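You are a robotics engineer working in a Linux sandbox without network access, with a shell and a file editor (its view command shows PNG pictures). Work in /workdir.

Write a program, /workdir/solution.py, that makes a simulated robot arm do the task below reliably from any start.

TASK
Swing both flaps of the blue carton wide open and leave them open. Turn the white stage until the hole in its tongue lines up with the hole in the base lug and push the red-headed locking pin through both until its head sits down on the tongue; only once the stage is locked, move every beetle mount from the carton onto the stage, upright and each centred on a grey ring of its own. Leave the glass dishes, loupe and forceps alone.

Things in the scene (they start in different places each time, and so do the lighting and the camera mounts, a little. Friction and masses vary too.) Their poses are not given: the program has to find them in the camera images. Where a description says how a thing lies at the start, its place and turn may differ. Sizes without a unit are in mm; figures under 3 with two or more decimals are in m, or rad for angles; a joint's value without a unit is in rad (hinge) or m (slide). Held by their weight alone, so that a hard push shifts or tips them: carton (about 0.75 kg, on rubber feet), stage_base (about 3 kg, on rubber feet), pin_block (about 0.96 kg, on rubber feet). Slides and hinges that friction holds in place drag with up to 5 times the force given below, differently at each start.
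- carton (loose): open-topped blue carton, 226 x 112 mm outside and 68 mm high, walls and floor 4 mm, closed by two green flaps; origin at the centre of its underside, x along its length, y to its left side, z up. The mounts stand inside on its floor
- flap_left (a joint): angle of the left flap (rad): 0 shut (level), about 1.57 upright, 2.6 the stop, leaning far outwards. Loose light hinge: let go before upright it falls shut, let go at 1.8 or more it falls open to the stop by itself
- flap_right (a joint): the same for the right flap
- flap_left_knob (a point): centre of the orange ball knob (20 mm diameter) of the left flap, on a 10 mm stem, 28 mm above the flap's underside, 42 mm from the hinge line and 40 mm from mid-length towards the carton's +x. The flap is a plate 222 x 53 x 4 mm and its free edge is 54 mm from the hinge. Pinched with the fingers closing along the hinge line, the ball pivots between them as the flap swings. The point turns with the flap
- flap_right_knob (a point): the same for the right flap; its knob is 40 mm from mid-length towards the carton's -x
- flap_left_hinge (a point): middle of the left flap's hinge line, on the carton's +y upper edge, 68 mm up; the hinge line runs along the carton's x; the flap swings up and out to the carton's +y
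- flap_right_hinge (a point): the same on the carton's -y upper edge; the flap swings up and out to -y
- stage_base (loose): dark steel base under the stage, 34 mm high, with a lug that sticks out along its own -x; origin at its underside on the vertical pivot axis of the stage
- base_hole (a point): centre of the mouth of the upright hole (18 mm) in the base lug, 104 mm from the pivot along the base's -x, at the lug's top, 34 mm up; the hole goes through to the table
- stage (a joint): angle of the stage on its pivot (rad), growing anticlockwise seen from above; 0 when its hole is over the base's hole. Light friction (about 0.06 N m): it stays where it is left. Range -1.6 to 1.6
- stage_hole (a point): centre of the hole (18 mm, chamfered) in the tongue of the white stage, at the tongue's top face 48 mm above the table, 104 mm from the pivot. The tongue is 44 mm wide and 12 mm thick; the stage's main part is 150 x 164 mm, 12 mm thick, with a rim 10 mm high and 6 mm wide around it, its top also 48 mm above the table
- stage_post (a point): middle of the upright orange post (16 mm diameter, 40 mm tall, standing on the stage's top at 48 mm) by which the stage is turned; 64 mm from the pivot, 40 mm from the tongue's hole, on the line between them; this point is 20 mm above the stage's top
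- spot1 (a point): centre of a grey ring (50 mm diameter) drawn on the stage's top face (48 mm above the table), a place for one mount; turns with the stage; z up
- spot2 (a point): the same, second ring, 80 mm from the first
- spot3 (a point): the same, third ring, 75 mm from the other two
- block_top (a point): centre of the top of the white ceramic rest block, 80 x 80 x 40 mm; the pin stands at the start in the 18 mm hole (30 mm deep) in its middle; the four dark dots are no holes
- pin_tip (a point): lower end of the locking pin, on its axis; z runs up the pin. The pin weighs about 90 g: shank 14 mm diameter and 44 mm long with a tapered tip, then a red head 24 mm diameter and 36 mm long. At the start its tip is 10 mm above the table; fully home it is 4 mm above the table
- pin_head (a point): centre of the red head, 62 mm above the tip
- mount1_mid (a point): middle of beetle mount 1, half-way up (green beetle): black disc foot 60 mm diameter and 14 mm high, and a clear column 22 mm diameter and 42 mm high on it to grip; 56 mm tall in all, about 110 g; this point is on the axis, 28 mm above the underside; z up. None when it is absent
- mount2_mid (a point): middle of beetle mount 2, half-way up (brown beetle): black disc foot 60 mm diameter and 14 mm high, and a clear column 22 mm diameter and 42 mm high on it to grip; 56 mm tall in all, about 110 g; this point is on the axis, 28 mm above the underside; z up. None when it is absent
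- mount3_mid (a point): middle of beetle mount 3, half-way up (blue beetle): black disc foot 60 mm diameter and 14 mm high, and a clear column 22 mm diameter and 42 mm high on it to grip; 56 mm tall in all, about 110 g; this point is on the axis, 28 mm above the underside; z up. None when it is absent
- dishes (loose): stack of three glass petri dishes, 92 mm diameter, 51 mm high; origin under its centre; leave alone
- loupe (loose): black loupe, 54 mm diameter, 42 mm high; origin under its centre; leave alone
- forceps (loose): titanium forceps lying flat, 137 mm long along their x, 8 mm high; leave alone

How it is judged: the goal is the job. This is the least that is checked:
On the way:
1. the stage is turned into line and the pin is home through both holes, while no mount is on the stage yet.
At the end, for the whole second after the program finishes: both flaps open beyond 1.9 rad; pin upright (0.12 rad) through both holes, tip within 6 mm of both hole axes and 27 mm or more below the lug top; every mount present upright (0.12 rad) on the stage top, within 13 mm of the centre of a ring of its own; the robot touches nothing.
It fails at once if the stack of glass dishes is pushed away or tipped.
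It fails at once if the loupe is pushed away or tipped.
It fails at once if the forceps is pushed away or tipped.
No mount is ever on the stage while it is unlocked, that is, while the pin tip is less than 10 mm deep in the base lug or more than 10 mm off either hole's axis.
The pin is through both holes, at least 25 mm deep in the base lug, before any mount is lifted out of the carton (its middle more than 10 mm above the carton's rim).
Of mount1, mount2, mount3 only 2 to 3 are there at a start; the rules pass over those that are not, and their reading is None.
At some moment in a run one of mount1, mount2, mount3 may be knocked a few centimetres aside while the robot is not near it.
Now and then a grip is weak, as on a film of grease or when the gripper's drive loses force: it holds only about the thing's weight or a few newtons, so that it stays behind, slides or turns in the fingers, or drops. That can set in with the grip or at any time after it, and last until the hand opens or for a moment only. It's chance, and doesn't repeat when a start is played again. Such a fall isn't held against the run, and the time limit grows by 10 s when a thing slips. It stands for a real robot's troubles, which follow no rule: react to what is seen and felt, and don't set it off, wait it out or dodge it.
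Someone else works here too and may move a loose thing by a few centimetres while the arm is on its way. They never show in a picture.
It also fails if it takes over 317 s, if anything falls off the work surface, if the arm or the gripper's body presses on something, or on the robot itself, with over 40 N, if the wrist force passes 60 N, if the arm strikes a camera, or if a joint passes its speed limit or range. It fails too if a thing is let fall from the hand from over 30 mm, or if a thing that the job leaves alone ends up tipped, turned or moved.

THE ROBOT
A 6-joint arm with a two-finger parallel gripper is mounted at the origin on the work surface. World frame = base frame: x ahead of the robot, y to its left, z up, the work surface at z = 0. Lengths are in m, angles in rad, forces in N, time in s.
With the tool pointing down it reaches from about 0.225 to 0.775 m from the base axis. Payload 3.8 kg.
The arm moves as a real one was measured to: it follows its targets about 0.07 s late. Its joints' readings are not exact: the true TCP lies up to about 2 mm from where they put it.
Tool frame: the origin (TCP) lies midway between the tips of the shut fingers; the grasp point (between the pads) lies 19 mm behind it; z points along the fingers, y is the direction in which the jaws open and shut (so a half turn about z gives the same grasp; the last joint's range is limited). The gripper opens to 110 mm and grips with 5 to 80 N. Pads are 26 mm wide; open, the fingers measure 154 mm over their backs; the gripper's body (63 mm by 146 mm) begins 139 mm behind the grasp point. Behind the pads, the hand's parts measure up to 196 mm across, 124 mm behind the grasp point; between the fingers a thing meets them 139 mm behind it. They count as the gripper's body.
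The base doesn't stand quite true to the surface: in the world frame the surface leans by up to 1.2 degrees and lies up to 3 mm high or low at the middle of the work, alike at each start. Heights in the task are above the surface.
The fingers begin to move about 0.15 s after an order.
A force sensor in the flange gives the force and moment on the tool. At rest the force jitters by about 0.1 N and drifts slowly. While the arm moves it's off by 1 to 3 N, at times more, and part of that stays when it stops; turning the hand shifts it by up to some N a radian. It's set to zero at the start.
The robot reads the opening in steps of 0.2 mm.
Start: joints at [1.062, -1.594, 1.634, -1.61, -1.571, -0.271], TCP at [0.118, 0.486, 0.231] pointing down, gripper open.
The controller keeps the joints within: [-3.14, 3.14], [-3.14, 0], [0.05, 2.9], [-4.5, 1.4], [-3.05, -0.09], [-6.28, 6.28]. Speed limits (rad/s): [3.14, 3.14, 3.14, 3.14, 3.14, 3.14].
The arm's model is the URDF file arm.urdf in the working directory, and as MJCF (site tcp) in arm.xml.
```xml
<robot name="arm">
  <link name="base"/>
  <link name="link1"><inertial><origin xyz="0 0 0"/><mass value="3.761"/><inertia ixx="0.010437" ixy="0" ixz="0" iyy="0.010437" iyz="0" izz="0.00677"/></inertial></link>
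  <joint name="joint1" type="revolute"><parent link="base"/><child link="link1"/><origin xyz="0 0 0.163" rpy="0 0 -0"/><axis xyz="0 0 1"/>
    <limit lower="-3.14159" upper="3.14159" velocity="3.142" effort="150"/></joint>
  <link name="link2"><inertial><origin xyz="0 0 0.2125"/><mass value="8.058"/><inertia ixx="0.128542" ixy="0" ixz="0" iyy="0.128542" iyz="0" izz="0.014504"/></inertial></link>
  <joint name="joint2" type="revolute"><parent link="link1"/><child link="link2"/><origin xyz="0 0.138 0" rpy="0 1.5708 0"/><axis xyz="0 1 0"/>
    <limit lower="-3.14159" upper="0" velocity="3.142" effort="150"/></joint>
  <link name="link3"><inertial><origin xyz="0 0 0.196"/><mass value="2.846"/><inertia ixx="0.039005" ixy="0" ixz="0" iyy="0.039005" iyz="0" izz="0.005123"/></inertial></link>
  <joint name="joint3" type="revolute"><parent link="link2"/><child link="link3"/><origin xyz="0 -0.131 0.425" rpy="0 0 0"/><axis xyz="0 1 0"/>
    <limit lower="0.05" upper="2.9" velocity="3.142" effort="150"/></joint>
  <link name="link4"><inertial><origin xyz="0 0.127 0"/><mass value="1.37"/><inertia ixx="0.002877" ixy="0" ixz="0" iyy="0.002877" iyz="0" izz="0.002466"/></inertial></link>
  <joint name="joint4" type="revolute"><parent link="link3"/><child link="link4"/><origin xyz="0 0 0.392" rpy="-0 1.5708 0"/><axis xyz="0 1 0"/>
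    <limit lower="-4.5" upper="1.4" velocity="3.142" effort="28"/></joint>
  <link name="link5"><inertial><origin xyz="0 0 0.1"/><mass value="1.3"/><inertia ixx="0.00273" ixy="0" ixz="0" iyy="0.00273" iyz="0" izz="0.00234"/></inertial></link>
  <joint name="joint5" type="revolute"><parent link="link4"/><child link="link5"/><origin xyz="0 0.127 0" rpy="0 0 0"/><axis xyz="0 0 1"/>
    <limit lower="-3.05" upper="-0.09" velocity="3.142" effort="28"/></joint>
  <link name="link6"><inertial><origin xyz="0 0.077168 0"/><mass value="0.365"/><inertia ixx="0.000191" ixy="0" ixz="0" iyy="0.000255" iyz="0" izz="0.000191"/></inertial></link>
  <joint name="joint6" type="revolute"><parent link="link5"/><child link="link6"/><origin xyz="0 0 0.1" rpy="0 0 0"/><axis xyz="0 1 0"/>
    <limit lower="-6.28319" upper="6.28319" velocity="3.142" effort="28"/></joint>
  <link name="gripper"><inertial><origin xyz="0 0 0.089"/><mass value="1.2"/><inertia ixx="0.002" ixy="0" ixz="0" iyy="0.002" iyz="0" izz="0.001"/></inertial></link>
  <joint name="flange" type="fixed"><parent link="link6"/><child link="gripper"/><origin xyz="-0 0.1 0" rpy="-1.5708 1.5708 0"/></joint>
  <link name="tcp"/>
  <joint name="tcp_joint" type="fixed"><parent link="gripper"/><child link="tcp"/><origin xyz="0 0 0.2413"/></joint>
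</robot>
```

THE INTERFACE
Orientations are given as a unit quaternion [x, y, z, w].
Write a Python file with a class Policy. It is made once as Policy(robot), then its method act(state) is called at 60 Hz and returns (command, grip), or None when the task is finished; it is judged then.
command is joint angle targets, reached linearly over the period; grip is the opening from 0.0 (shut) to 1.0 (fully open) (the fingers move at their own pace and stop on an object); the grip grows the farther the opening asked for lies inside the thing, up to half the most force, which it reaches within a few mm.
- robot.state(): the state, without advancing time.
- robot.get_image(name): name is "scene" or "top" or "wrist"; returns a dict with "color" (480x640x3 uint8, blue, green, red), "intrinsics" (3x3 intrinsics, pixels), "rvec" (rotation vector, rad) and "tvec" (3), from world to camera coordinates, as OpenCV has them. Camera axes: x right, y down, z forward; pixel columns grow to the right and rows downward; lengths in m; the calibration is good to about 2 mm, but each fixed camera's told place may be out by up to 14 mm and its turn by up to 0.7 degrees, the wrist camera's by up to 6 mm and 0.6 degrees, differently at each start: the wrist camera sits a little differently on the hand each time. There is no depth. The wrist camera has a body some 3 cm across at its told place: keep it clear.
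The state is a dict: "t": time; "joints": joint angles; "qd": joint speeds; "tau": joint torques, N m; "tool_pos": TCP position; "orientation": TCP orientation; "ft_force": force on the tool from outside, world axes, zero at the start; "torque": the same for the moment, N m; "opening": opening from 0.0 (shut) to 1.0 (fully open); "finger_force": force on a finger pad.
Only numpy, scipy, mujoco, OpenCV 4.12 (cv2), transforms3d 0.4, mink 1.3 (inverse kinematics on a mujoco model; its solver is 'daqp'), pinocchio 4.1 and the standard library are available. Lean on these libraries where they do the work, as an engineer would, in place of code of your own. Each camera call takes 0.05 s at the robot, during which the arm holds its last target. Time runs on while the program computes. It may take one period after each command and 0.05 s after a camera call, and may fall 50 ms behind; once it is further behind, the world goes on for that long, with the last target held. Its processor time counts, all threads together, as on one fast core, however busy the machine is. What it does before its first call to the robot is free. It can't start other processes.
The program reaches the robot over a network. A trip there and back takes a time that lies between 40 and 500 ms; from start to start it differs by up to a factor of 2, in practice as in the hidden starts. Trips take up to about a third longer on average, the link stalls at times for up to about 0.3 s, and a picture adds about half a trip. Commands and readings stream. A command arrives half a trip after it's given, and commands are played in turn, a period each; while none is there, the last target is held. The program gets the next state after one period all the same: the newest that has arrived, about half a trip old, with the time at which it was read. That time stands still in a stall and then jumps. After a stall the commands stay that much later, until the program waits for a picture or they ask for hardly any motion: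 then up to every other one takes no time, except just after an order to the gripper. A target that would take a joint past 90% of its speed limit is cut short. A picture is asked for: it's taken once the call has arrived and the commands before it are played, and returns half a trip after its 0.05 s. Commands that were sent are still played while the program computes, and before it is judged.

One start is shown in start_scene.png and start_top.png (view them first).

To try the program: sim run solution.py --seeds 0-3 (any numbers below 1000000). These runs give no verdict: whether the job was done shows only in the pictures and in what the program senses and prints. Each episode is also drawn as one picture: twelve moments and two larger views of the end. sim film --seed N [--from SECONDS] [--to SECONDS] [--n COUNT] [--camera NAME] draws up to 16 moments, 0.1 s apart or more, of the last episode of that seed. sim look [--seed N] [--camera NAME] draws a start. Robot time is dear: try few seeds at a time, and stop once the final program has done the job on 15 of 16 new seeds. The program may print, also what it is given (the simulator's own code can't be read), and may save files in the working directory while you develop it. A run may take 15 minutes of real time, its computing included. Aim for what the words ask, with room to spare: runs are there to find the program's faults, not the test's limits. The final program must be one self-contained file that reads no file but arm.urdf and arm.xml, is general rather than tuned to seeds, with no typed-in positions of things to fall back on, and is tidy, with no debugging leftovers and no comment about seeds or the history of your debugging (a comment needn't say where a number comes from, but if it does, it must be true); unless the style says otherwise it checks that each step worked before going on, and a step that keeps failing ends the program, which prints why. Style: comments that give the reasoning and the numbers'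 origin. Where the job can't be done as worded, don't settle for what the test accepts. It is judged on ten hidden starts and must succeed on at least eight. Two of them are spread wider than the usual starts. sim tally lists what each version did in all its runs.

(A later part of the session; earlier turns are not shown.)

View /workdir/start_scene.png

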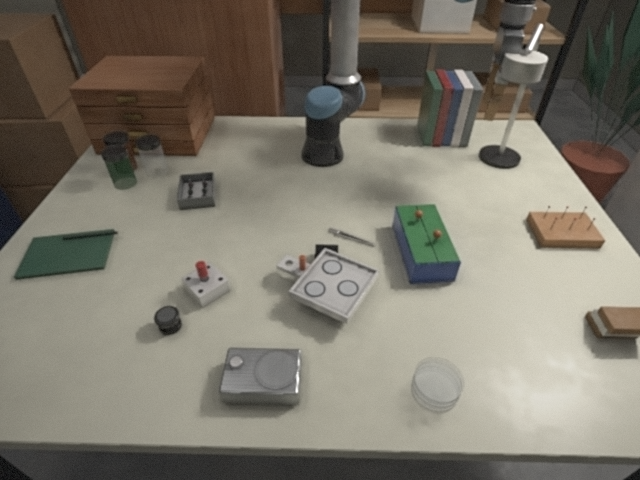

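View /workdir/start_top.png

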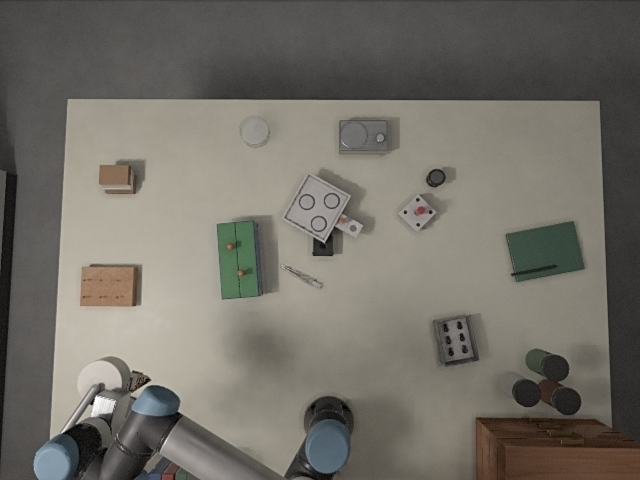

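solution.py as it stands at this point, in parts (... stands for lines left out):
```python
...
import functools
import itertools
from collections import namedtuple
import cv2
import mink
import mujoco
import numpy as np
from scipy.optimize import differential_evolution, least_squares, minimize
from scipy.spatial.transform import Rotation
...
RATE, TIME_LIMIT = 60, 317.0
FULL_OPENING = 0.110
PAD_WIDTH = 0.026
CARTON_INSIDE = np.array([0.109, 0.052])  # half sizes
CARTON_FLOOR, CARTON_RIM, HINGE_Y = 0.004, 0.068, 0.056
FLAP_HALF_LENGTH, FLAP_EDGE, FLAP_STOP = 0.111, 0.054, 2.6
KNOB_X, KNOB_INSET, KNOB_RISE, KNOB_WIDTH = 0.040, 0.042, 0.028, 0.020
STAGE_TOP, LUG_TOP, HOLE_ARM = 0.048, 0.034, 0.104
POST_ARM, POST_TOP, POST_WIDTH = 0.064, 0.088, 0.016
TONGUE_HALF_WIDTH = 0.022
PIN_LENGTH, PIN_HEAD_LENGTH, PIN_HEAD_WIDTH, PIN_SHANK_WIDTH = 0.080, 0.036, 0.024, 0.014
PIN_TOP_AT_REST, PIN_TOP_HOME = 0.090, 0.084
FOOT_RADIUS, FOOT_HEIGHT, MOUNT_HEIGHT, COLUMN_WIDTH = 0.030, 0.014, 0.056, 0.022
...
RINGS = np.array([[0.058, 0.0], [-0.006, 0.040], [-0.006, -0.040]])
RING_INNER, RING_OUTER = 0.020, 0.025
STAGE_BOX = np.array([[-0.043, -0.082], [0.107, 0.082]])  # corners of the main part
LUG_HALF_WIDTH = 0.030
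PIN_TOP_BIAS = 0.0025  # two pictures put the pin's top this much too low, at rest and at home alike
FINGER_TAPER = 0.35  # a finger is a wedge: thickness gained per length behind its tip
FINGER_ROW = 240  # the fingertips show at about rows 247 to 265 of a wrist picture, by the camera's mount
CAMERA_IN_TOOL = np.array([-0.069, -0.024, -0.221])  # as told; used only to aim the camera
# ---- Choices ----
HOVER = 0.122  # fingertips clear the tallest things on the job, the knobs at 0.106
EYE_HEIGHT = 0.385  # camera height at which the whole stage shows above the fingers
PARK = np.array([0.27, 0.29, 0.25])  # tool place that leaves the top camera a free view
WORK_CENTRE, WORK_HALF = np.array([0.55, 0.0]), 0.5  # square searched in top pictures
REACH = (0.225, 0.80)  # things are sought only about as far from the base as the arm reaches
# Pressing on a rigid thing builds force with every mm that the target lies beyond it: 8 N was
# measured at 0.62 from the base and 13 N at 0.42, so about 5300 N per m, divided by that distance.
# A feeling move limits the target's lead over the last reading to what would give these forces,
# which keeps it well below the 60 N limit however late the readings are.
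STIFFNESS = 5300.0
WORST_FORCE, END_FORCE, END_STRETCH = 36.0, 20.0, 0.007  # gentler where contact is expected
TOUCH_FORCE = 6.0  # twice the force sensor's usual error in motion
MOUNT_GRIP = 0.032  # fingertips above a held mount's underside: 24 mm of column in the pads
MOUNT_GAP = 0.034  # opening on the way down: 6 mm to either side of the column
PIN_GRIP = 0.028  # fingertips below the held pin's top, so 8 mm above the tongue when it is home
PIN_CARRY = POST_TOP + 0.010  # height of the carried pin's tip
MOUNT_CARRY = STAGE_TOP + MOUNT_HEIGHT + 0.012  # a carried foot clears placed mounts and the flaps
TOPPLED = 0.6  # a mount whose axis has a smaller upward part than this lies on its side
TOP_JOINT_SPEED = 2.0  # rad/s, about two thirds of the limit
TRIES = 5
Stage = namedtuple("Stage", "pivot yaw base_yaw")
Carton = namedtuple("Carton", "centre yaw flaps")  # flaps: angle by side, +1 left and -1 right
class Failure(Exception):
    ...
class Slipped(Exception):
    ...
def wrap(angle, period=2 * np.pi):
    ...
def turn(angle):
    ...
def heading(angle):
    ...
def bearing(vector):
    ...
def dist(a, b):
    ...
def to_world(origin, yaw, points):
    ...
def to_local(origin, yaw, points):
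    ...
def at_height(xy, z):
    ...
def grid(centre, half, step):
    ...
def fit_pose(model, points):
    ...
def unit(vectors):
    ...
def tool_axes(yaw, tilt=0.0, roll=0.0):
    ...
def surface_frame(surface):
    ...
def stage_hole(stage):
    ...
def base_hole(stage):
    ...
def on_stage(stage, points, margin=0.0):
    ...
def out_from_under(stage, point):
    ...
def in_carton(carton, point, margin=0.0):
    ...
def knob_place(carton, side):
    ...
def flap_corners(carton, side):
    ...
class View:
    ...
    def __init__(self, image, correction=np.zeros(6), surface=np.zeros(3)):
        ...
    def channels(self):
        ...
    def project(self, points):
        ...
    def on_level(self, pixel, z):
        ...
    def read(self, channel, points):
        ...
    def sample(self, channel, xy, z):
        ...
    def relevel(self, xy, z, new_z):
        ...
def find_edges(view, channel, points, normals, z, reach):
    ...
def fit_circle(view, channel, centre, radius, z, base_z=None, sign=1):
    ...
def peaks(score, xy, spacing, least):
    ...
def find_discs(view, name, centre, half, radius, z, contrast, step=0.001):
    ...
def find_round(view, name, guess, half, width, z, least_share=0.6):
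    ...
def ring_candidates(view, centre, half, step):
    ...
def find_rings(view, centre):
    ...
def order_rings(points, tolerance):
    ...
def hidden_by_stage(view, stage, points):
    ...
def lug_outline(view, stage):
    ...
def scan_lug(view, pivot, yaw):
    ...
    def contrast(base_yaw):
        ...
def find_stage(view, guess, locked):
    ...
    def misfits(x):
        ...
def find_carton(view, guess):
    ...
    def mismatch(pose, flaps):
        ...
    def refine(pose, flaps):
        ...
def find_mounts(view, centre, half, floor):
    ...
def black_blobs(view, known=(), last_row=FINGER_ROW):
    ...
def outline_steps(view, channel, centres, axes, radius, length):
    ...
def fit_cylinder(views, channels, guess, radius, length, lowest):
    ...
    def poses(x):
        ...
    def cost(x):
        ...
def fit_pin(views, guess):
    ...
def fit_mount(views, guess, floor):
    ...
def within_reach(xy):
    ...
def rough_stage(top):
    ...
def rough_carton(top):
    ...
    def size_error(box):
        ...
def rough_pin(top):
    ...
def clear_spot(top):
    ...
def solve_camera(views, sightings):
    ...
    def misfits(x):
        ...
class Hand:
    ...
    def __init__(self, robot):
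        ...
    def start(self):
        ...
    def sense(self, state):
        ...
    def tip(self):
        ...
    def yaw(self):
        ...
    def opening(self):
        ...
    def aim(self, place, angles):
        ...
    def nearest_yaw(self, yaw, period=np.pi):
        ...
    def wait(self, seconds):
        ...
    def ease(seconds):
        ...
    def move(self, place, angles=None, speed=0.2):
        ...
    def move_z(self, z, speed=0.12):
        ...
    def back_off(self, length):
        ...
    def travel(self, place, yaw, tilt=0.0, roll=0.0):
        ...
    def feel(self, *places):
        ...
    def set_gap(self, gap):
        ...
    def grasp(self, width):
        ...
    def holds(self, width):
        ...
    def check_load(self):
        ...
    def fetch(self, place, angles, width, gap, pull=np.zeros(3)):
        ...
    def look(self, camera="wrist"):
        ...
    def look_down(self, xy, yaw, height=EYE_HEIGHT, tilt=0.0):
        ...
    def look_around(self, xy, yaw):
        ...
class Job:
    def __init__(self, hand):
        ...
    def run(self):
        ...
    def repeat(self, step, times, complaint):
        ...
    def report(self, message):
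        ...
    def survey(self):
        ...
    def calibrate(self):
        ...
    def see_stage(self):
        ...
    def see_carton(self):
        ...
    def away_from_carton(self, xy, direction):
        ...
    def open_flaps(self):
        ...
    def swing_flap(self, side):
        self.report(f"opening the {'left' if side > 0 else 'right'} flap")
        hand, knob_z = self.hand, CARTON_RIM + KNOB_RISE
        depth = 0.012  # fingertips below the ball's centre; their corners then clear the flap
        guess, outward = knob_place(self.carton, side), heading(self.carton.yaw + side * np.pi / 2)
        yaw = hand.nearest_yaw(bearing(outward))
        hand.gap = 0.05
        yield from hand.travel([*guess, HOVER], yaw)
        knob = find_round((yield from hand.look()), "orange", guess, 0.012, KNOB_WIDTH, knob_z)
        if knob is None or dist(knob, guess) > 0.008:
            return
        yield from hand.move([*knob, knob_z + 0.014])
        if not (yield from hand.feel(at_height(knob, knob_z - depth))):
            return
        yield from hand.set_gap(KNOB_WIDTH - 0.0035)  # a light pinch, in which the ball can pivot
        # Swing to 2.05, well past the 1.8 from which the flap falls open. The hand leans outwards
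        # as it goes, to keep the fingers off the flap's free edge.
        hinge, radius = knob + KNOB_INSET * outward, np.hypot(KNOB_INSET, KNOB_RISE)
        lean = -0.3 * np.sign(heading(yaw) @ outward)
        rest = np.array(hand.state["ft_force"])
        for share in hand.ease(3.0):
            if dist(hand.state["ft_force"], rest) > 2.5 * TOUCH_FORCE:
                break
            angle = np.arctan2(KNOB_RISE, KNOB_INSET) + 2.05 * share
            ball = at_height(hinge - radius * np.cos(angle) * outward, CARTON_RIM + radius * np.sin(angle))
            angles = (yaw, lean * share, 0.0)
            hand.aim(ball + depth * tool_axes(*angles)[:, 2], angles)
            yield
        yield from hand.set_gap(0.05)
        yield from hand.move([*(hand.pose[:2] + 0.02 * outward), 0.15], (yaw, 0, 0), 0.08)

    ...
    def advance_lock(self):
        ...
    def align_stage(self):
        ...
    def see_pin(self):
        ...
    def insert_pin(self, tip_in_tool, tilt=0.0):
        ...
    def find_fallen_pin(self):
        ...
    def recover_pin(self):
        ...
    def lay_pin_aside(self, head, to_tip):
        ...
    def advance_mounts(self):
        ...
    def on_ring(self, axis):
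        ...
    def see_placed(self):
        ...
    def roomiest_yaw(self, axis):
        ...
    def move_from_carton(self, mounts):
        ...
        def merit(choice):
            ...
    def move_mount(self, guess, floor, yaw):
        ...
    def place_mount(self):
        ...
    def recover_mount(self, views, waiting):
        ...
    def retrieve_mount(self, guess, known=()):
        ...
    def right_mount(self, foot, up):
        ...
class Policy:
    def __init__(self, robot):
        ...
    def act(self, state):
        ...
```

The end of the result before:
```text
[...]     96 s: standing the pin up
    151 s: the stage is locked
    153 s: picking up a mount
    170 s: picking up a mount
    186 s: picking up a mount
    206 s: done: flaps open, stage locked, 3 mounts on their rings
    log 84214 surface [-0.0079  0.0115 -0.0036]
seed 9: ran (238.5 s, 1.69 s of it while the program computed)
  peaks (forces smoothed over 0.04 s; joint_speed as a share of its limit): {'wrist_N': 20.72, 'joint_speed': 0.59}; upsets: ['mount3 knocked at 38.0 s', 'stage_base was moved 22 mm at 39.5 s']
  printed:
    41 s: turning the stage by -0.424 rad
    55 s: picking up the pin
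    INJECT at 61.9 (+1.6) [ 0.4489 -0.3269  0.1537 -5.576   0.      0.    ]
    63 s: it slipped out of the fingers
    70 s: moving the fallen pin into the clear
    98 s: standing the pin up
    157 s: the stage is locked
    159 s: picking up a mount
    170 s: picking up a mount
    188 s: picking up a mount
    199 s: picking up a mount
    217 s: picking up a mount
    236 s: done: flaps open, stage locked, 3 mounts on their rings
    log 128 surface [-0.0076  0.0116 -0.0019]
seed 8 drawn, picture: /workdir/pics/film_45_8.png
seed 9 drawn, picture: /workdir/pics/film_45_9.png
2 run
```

```bash
cd /workdir; sed -i 's/and 13 N at 0.42/and 12 N at 0.42/' solution.py; md5sum solution.py; sim run solution.py --seeds 2000-2007 | grep -v "opening the"
```

```bash
cd /workdir; sim run solution.py --seeds 2008-2015 | grep -v "opening the"
```

```text
dc79da2afa82f570b061f5c44dc74a79  solution.py
seed 2000: ran (140.71 s, 0.68 s of it while the program computed)
  peaks (forces smoothed over 0.04 s; joint_speed as a share of its limit): {'wrist_N': 20.44, 'joint_speed': 0.56}; upsets: ['stage_base was moved 18 mm at 3.4 s', 'mount2 knocked at 50.7 s']
  printed:
    39 s: turning the stage by -0.828 rad
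    55 s: picking up the pin
    66 s: picking up the pin
    87 s: the stage is locked
    89 s: picking up a mount
    104 s: picking up a mount
    120 s: picking up a mount
    138 s: done: flaps open, stage locked, 3 mounts on their rings
seed 2001: ran (126.72 s, 2.24 s of it while the program computed)
  peaks (forces smoothed over 0.04 s; joint_speed as a share of its limit): {'wrist_N': 23.87, 'joint_speed': 0.61}
  printed:
    40 s: turning the stage by -0.574 rad
    55 s: picking up the pin
    75 s: the stage is locked
    77 s: picking up a mount
    92 s: picking up a mount
    108 s: picking up a mount
    125 s: done: flaps open, stage locked, 3 mounts on their rings
seed 2002: ran (117.66 s, 1.69 s of it while the program computed)
  peaks (forces smoothed over 0.04 s; joint_speed as a share of its limit): {'wrist_N': 32.67, 'joint_speed': 0.54}
  printed:
    41 s: turning the stage by -1.117 rad
    57 s: picking up the pin
    77 s: the stage is locked
    80 s: picking up a mount
    96 s: picking up a mount
    116 s: done: flaps open, stage locked, 2 mounts on their rings
seed 2003: ran (141.97 s, 1.16 s of it while the program computed)
  peaks (forces smoothed over 0.04 s; joint_speed as a share of its limit): {'wrist_N': 24.45, 'joint_speed': 0.62}
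  printed:
    39 s: turning the stage by -0.610 rad
    54 s: picking up the pin
    76 s: the stage is locked
    78 s: picking up a mount
    95 s: picking up a mount
    106 s: picking up a mount
    121 s: picking up a mount
    140 s: done: flaps open, stage locked, 3 mounts on their rings
seed 2004: ran (119.05 s, 0.63 s of it while the program computed)
  peaks (forces smoothed over 0.04 s; joint_speed as a share of its limit): {'wrist_N': 22.0, 'joint_speed': 0.62}; upsets: ['stage_base was moved 35 mm at 3.2 s', 'mount1 knocked at 37.9 s']
  printed:
    36 s: turning the stage by -0.550 rad
    50 s: picking up the pin
    70 s: the stage is locked
    73 s: picking up a mount
    86 s: picking up a mount
    100 s: picking up a mount
    117 s: done: flaps open, stage locked, 3 mounts on their rings
seed 2005: ran (148.3 s, 1.04 s of it while the program computed)
  peaks (forces smoothed over 0.04 s; joint_speed as a share of its limit): {'wrist_N': 22.97, 'joint_speed': 0.56}; upsets: ['stage_base was moved 27 mm at 9.3 s', 'mount1 knocked at 24.9 s']
  printed:
    14 s: the views of the rings do not agree; taking them again
    49 s: turning the stage by -0.404 rad
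    62 s: picking up the pin
    84 s: the stage is locked
    87 s: picking up a mount
    103 s: picking up a mount
    112 s: picking up a stray mount
    126 s: picking up a mount
    146 s: done: flaps open, stage locked, 2 mounts on their rings
seed 2006: ran (135.37 s, 0.57 s of it while the program computed)
  peaks (forces smoothed over 0.04 s; joint_speed as a share of its limit): {'wrist_N': 23.0, 'joint_speed': 0.6}; upsets: ['stage_base was moved 24 mm at 3.5 s', 'mount2 knocked at 46.9 s']
  printed:
    40 s: turning the stage by -1.156 rad
    55 s: picking up the pin
    78 s: the stage is locked
    81 s: picking up a mount
    97 s: picking up a mount
    114 s: picking up a mount
    133 s: done: flaps open, stage locked, 3 mounts on their rings
seed 2007: ran (115.69 s, 0.42 s of it while the program computed)
  peaks (forces smoothed over 0.04 s; joint_speed as a share of its limit): {'wrist_N': 22.27, 'joint_speed': 0.55}; upsets: ['stage_base was moved 34 mm at 3.3 s', 'mount1 knocked at 34.9 s']
  printed:
    39 s: turning the stage by -0.939 rad
    54 s: picking up the pin
    75 s: the stage is locked
    77 s: picking up a mount
    94 s: picking up a mount
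    114 s: done: flaps open, stage locked, 2 mounts on their rings
seed 2000 drawn, picture: /workdir/pics/film_53_2000.png
seed 2001 drawn, picture: /workdir/pics/film_53_2001.png
seed 2002 drawn, picture: /workdir/pics/film_53_2002.png
seed 2003 drawn, picture: /workdir/pics/film_53_2003.png
seed 2004 drawn, picture: /workdir/pics/film_53_2004.png
seed 2005 drawn, picture: /workdir/pics/film_53_2005.png
seed 2006 drawn, picture: /workdir/pics/film_53_2006.png
seed 2007 drawn, picture: /workdir/pics/film_53_2007.png
8 run
```

```text
seed 2008: ran (144.31 s, 0.76 s of it while the program computed)
  peaks (forces smoothed over 0.04 s; joint_speed as a share of its limit): {'wrist_N': 20.58, 'joint_speed': 0.62}; upsets: ['mount1 knocked at 10.0 s']
  printed:
    40 s: turning the stage by -0.449 rad
    55 s: picking up the pin
    66 s: picking up the pin
    89 s: the stage is locked
    91 s: picking up a mount
    108 s: picking up a mount
    124 s: picking up a mount
    142 s: done: flaps open, stage locked, 3 mounts on their rings
seed 2009: ran (131.57 s, 0.88 s of it while the program computed)
  peaks (forces smoothed over 0.04 s; joint_speed as a share of its limit): {'wrist_N': 23.91, 'joint_speed': 0.62}; upsets: ['stage_base was moved 31 mm at 3.5 s', 'mount2 knocked at 42.6 s']
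  printed:
    39 s: turning the stage by -0.979 rad
    56 s: picking up the pin
    78 s: the stage is locked
    80 s: picking up a mount
    96 s: picking up a mount
    111 s: picking up a mount
    129 s: done: flaps open, stage locked, 3 mounts on their rings
seed 2010: ran (141.38 s, 0.65 s of it while the program computed)
  peaks (forces smoothed over 0.04 s; joint_speed as a share of its limit): {'wrist_N': 20.66, 'joint_speed': 0.61}; upsets: ['mount1 knocked at 25.9 s']
  printed:
    39 s: turning the stage by -0.557 rad
    53 s: picking up the pin
    64 s: picking up the pin
    86 s: the stage is locked
    88 s: picking up a mount
    104 s: picking up a mount
    120 s: picking up a mount
    139 s: done: flaps open, stage locked, 3 mounts on their rings
seed 2011: ran (132.69 s, 0.47 s of it while the program computed)
  peaks (forces smoothed over 0.04 s; joint_speed as a share of its limit): {'wrist_N': 32.61, 'joint_speed': 0.63}; upsets: ['stage_base was moved 30 mm at 9.8 s', 'mount2 knocked at 48.3 s']
  printed:
    14 s: the views of the rings do not agree; taking them again
    52 s: turning the stage by -0.422 rad
    66 s: picking up the pin
    88 s: the stage is locked
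    91 s: picking up a mount
    109 s: picking up a mount
    130 s: done: flaps open, stage locked, 2 mounts on their rings
seed 2012: ran (140.07 s, 0.84 s of it while the program computed)
  peaks (forces smoothed over 0.04 s; joint_speed as a share of its limit): {'wrist_N': 22.96, 'joint_speed': 0.58}; upsets: ['mount3 knocked at 53.6 s']
  printed:
    39 s: turning the stage by -0.452 rad
    53 s: picking up the pin
    76 s: the stage is locked
    78 s: picking up a mount
    95 s: picking up a mount
    106 s: picking up a stray mount
    119 s: picking up a mount
    138 s: done: flaps open, stage locked, 2 mounts on their rings
seed 2013: ran (109.37 s, 0.62 s of it while the program computed)
  peaks (forces smoothed over 0.04 s; joint_speed as a share of its limit): {'wrist_N': 23.57, 'joint_speed': 0.62}; upsets: ['stage_base was moved 24 mm at 3.7 s', 'mount3 knocked at 36.9 s']
  printed:
    38 s: turning the stage by -1.131 rad
    52 s: picking up the pin
    74 s: the stage is locked
    76 s: picking up a mount
    91 s: picking up a mount
    107 s: done: flaps open, stage locked, 2 mounts on their rings
seed 2014: ran (156.37 s, 0.73 s of it while the program computed)
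  peaks (forces smoothed over 0.04 s; joint_speed as a share of its limit): {'wrist_N': 20.78, 'joint_speed': 0.62}; upsets: ['stage_base was moved 28 mm at 3.3 s', 'mount3 knocked at 46.6 s']
  printed:
    40 s: turning the stage by -0.936 rad
    57 s: picking up the pin
    82 s: the stage is locked
    85 s: picking up a mount
    102 s: picking up a mount
    110 s: it slipped out of the fingers
    115 s: picking up a mount
    134 s: picking up a mount
    154 s: done: flaps open, stage locked, 3 mounts on their rings
seed 2015: ran (132.43 s, 0.58 s of it while the program computed)
  peaks (forces smoothed over 0.04 s; joint_speed as a share of its limit): {'wrist_N': 23.37, 'joint_speed': 0.57}; upsets: ['stage_base was moved 31 mm at 3.4 s']
  printed:
    39 s: turning the stage by -0.633 rad
    54 s: picking up the pin
    75 s: the stage is locked
    78 s: picking up a mount
    94 s: picking up a mount
    110 s: picking up a mount
    130 s: done: flaps open, stage locked, 3 mounts on their rings
seed 2008 drawn, picture: /workdir/pics/film_61_2008.png
seed 2009 drawn, picture: /workdir/pics/film_61_2009.png
seed 2010 drawn, picture: /workdir/pics/film_61_2010.png
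seed 2011 drawn, picture: /workdir/pics/film_61_2011.png
seed 2012 drawn, picture: /workdir/pics/film_61_2012.png
seed 2013 drawn, picture: /workdir/pics/film_61_2013.png
seed 2014 drawn, picture: /workdir/pics/film_61_2014.png
seed 2015 drawn, picture: /workdir/pics/film_61_2015.png
8 run
```

```bash
cd /workdir; python3 -c "
import cv2,numpy as np,glob
t=[]
for s in range(2000,2016):
    im=cv2.imread(glob.glob(f'pics/film_*_{s}.png')[0])[675:]
    a=np.hstack([im[:260,110:510],cv2.resize(im[110:300,720:1012],(400,260))]); t.append(cv2.putText(a,str(s),(5,250),0,.7,(0,255,255),2))
cv2.imwrite('m.png',np.vstack([np.hstack(t[i:i+2]) for i in range(0,16,2)]))"; sim film --seed 2005 --from 103 --to 127 --n 16 --camera wrist;  cp $(ls -t pics/* | head -1) m2.png; sim film --seed 2012 --from 95 --to 120 --n 16 --camera wrist;  cp $(ls -t pics/* | head -1) m1.png; sim tally | tail -8
```

View /workdir/m.png

View /workdir/m2.png

View /workdir/m1.png

```text
picture: /workdir/pics/part_4_2005.png
picture: /workdir/pics/part_5_2012.png
version 15, dev/dbg.py: 2 runs, on seeds 110,113; peak wrist force 19 N, highest fall 57 mm, largest shift of a thing to be left alone 1 mm
version 16, dev/dbg.py: 1 runs, on seeds 110; peak wrist force 24 N, highest fall 58 mm, largest shift of a thing to be left alone 0 mm
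version 17, dev/dbg.py: 1 runs, on seeds 110; peak wrist force 40 N, highest fall 49 mm, largest shift of a thing to be left alone 0 mm
version 18, dev/dbg.py: 1 runs, on seeds 110; peak wrist force 24 N, highest fall 58 mm, largest shift of a thing to be left alone 0 mm
version 19, dev/dbg.py: 1 runs, on seeds 8; peak wrist force 22 N, highest fall 78 mm, largest shift of a thing to be left alone 0 mm
version 20, dev/dbg.py: 1 runs, on seeds 8; peak wrist force 10 N, highest fall 85 mm, largest shift of a thing to be left alone 0 mm
version 21, dev/dbg.py: 2 runs, on seeds 8-9; peak wrist force 22 N, highest fall 85 mm, largest shift of a thing to be left alone 0 mm
version 22, solution.py as it stands: 16 runs, on seeds 2000-2015; peak wrist force 33 N, highest fall 49 mm, largest shift of a thing to be left alone 0 mm
```

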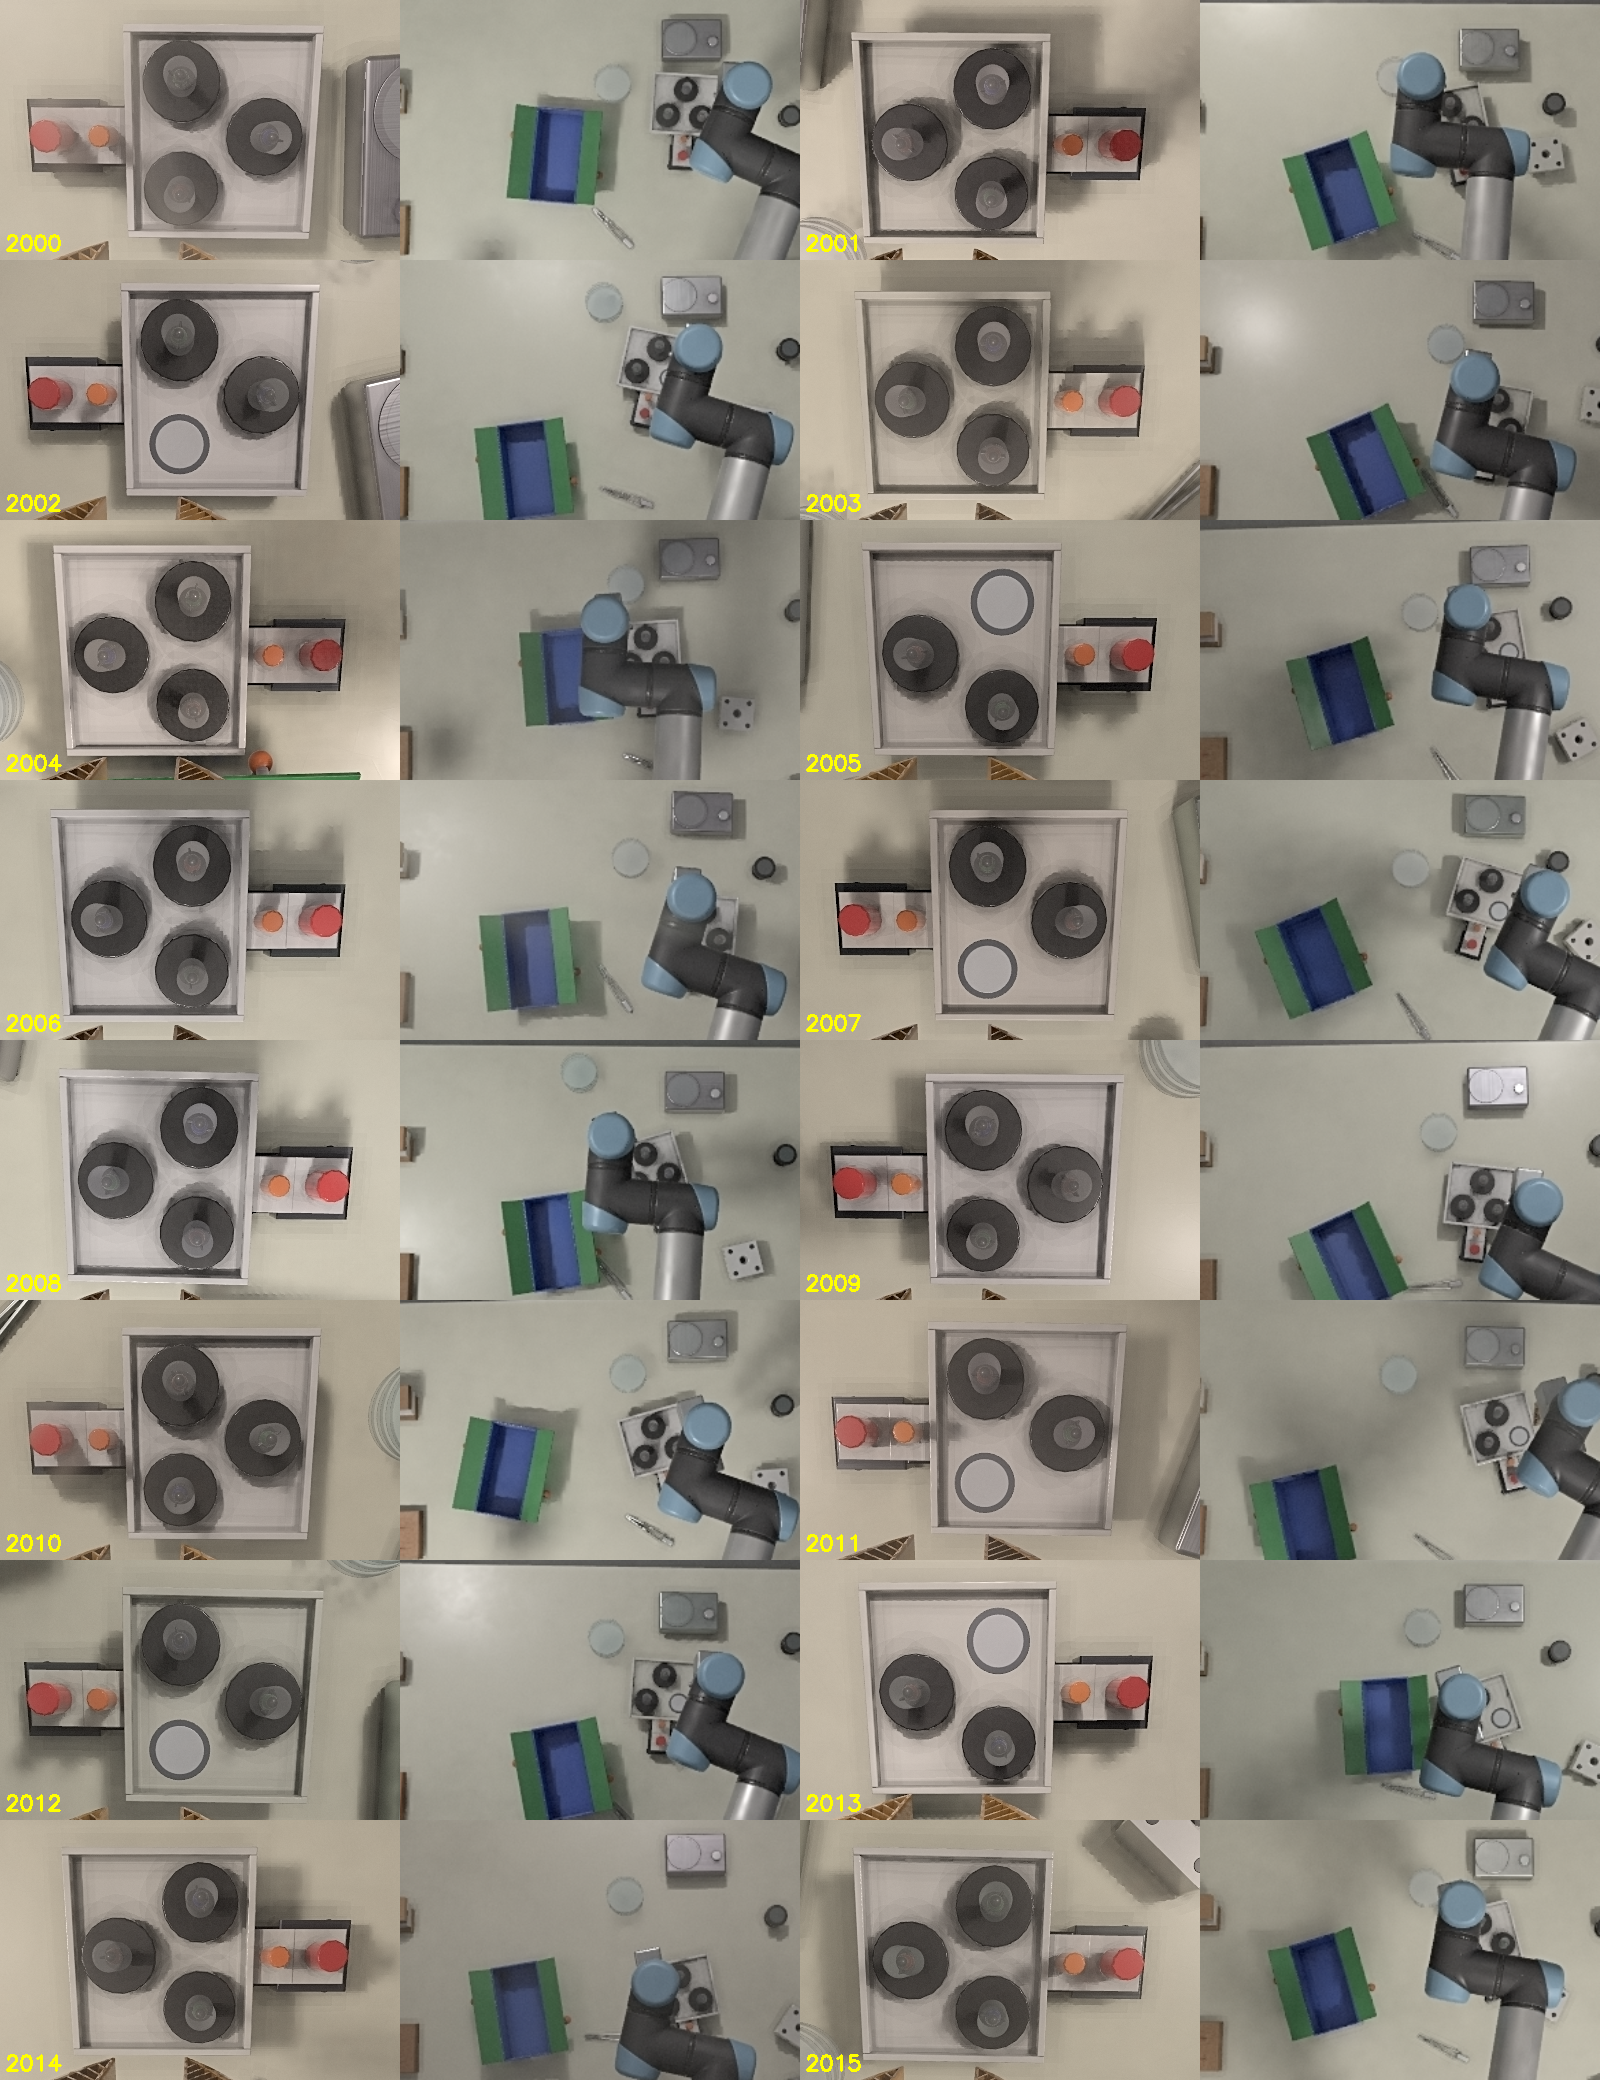

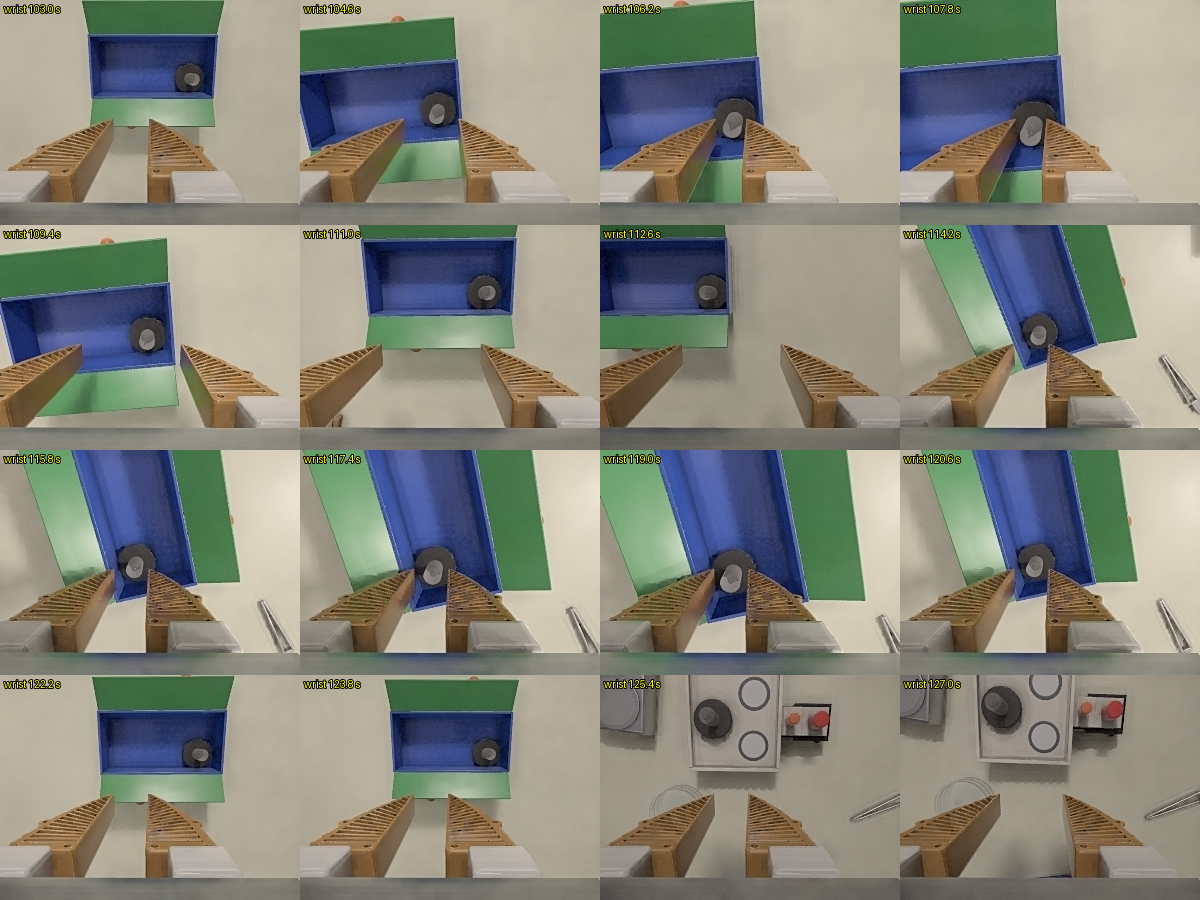

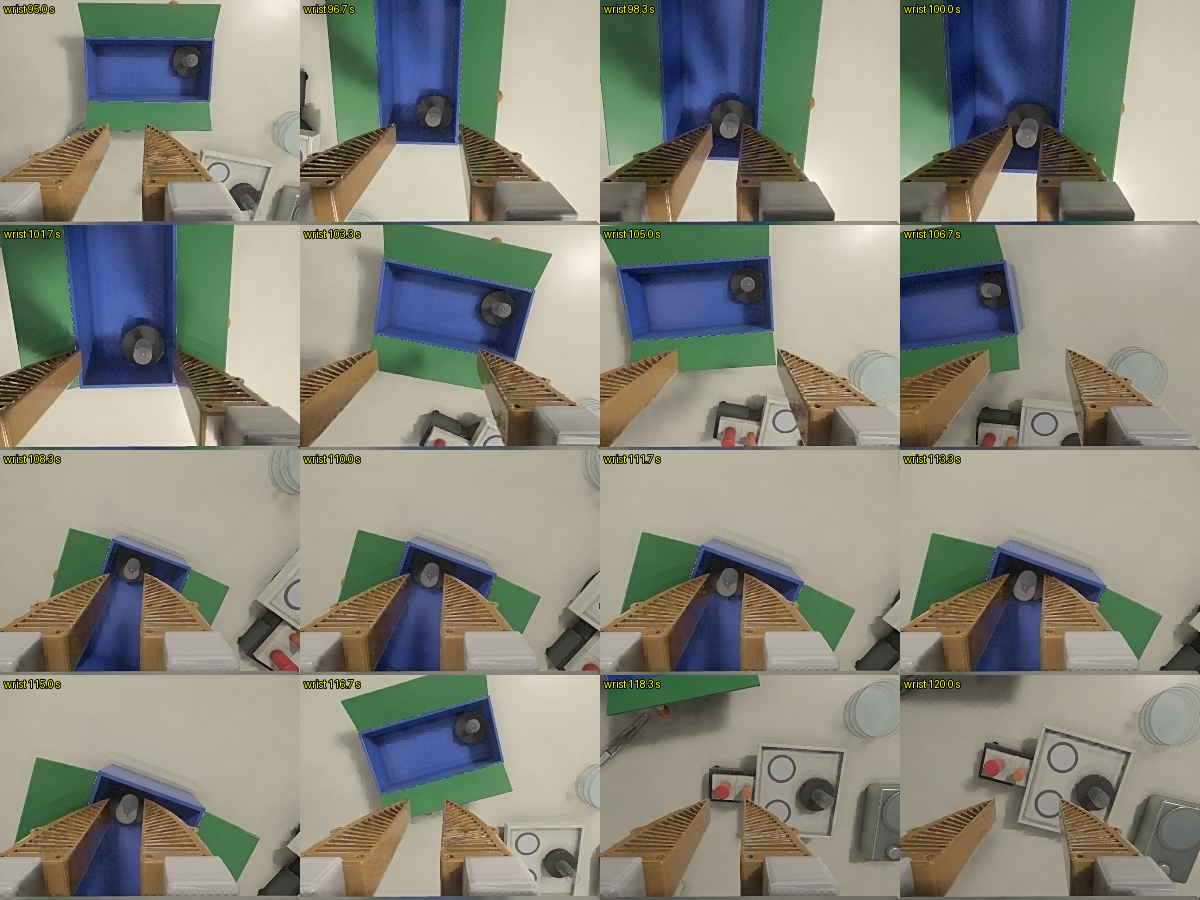

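```bash
cd /workdir; sim tally; sim film --seed 2014 --from 106.5 --to 110.5 --n 16 --camera wrist;  cp $(ls -t pics/* | head -1) m2.png
```

View /workdir/m2.png

```text
versions 1-10: 20 runs
version 11, dev/dbg.py: 2 runs, on seeds 7-8; peak wrist force 31 N, highest fall 70 mm, largest shift of a thing to be left alone 0 mm
version 12, dev/dbg.py: 2 runs, on seeds 7-8; peak wrist force 30 N, highest fall 215 mm, largest shift of a thing to be left alone 0 mm
version 13, dev/dbg.py: 8 runs, on seeds 100-107; peak wrist force 43 N, highest fall 0 mm, largest shift of a thing to be left alone 0 mm
version 14, dev/dbg.py: 4 runs, on seeds 110-113; peak wrist force 33 N, highest fall 56 mm, largest shift of a thing to be left alone 0 mm
version 15, dev/dbg.py: 2 runs, on seeds 110,113; peak wrist force 19 N, highest fall 57 mm, largest shift of a thing to be left alone 1 mm
version 16, dev/dbg.py: 1 runs, on seeds 110; peak wrist force 24 N, highest fall 58 mm, largest shift of a thing to be left alone 0 mm
version 17, dev/dbg.py: 1 runs, on seeds 110; peak wrist force 40 N, highest fall 49 mm, largest shift of a thing to be left alone 0 mm
version 18, dev/dbg.py: 1 runs, on seeds 110; peak wrist force 24 N, highest fall 58 mm, largest shift of a thing to be left alone 0 mm
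version 19, dev/dbg.py: 1 runs, on seeds 8; peak wrist force 22 N, highest fall 78 mm, largest shift of a thing to be left alone 0 mm
version 20, dev/dbg.py: 1 runs, on seeds 8; peak wrist force 10 N, highest fall 85 mm, largest shift of a thing to be left alone 0 mm
version 21, dev/dbg.py: 2 runs, on seeds 8-9; peak wrist force 22 N, highest fall 85 mm, largest shift of a thing to be left alone 0 mm
version 22, solution.py as it stands: 16 runs, on seeds 2000-2015; peak wrist force 33 N, highest fall 49 mm, largest shift of a thing to be left alone 0 mm
picture: /workdir/pics/part_6_2014.png
```

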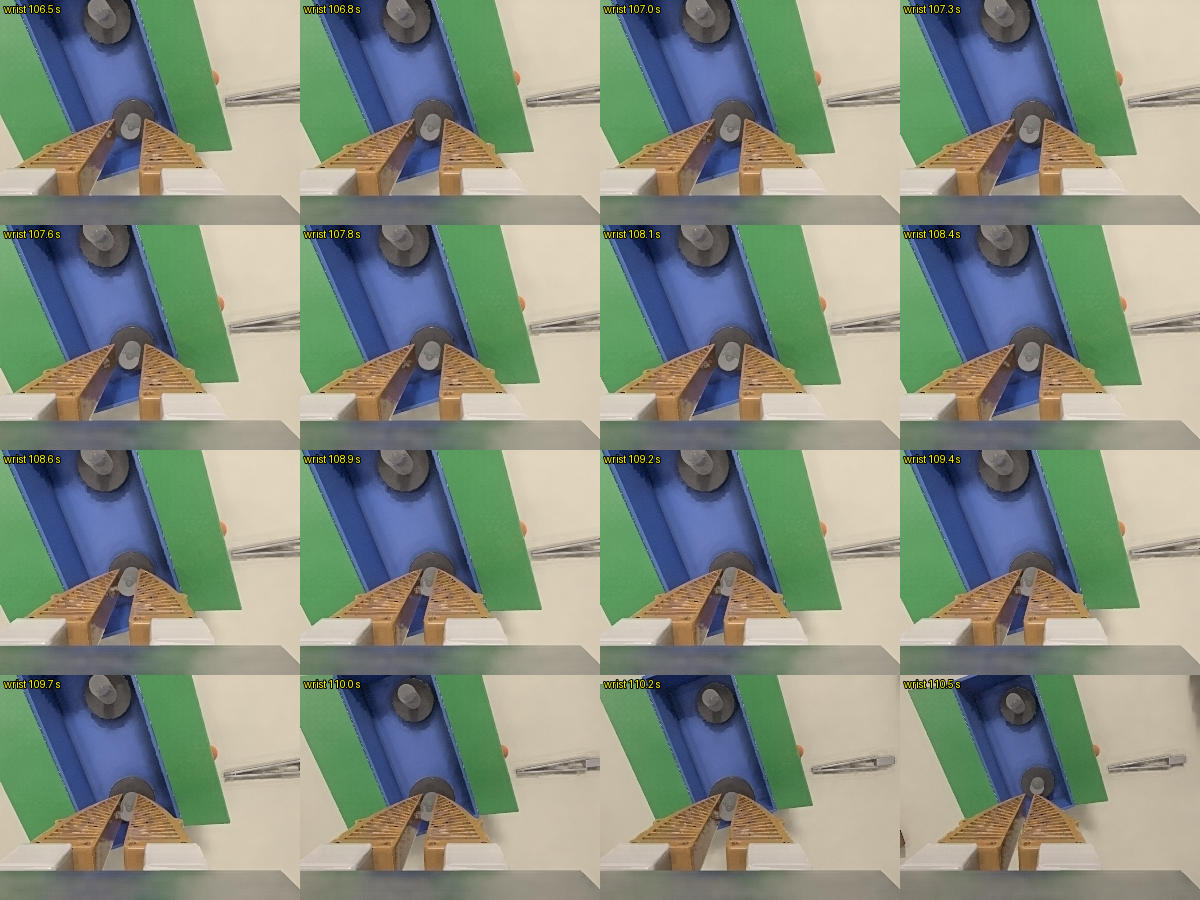

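```bash
cd /workdir && md5sum solution.py && wc -l solution.py && python3 -m py_compile solution.py && grep -n -i -E "seed|debug|todo|open\(|pickle|np\.save|imwrite" solution.py; sim tally | tail -30
```

```text
dc79da2afa82f570b061f5c44dc74a79  solution.py
1388 solution.py
513:    fit = differential_evolution(cost, bounds, popsize=30, maxiter=90, tol=0.003, seed=0,
versions 1-10: 20 runs
version 11, dev/dbg.py: 2 runs, on seeds 7-8; peak wrist force 31 N, highest fall 70 mm, largest shift of a thing to be left alone 0 mm
version 12, dev/dbg.py: 2 runs, on seeds 7-8; peak wrist force 30 N, highest fall 215 mm, largest shift of a thing to be left alone 0 mm
version 13, dev/dbg.py: 8 runs, on seeds 100-107; peak wrist force 43 N, highest fall 0 mm, largest shift of a thing to be left alone 0 mm
version 14, dev/dbg.py: 4 runs, on seeds 110-113; peak wrist force 33 N, highest fall 56 mm, largest shift of a thing to be left alone 0 mm
version 15, dev/dbg.py: 2 runs, on seeds 110,113; peak wrist force 19 N, highest fall 57 mm, largest shift of a thing to be left alone 1 mm
version 16, dev/dbg.py: 1 runs, on seeds 110; peak wrist force 24 N, highest fall 58 mm, largest shift of a thing to be left alone 0 mm
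version 17, dev/dbg.py: 1 runs, on seeds 110; peak wrist force 40 N, highest fall 49 mm, largest shift of a thing to be left alone 0 mm
version 18, dev/dbg.py: 1 runs, on seeds 110; peak wrist force 24 N, highest fall 58 mm, largest shift of a thing to be left alone 0 mm
version 19, dev/dbg.py: 1 runs, on seeds 8; peak wrist force 22 N, highest fall 78 mm, largest shift of a thing to be left alone 0 mm
version 20, dev/dbg.py: 1 runs, on seeds 8; peak wrist force 10 N, highest fall 85 mm, largest shift of a thing to be left alone 0 mm
version 21, dev/dbg.py: 2 runs, on seeds 8-9; peak wrist force 22 N, highest fall 85 mm, largest shift of a thing to be left alone 0 mm
version 22, solution.py as it stands: 16 runs, on seeds 2000-2015; peak wrist force 33 N, highest fall 49 mm, largest shift of a thing to be left alone 0 mm
```

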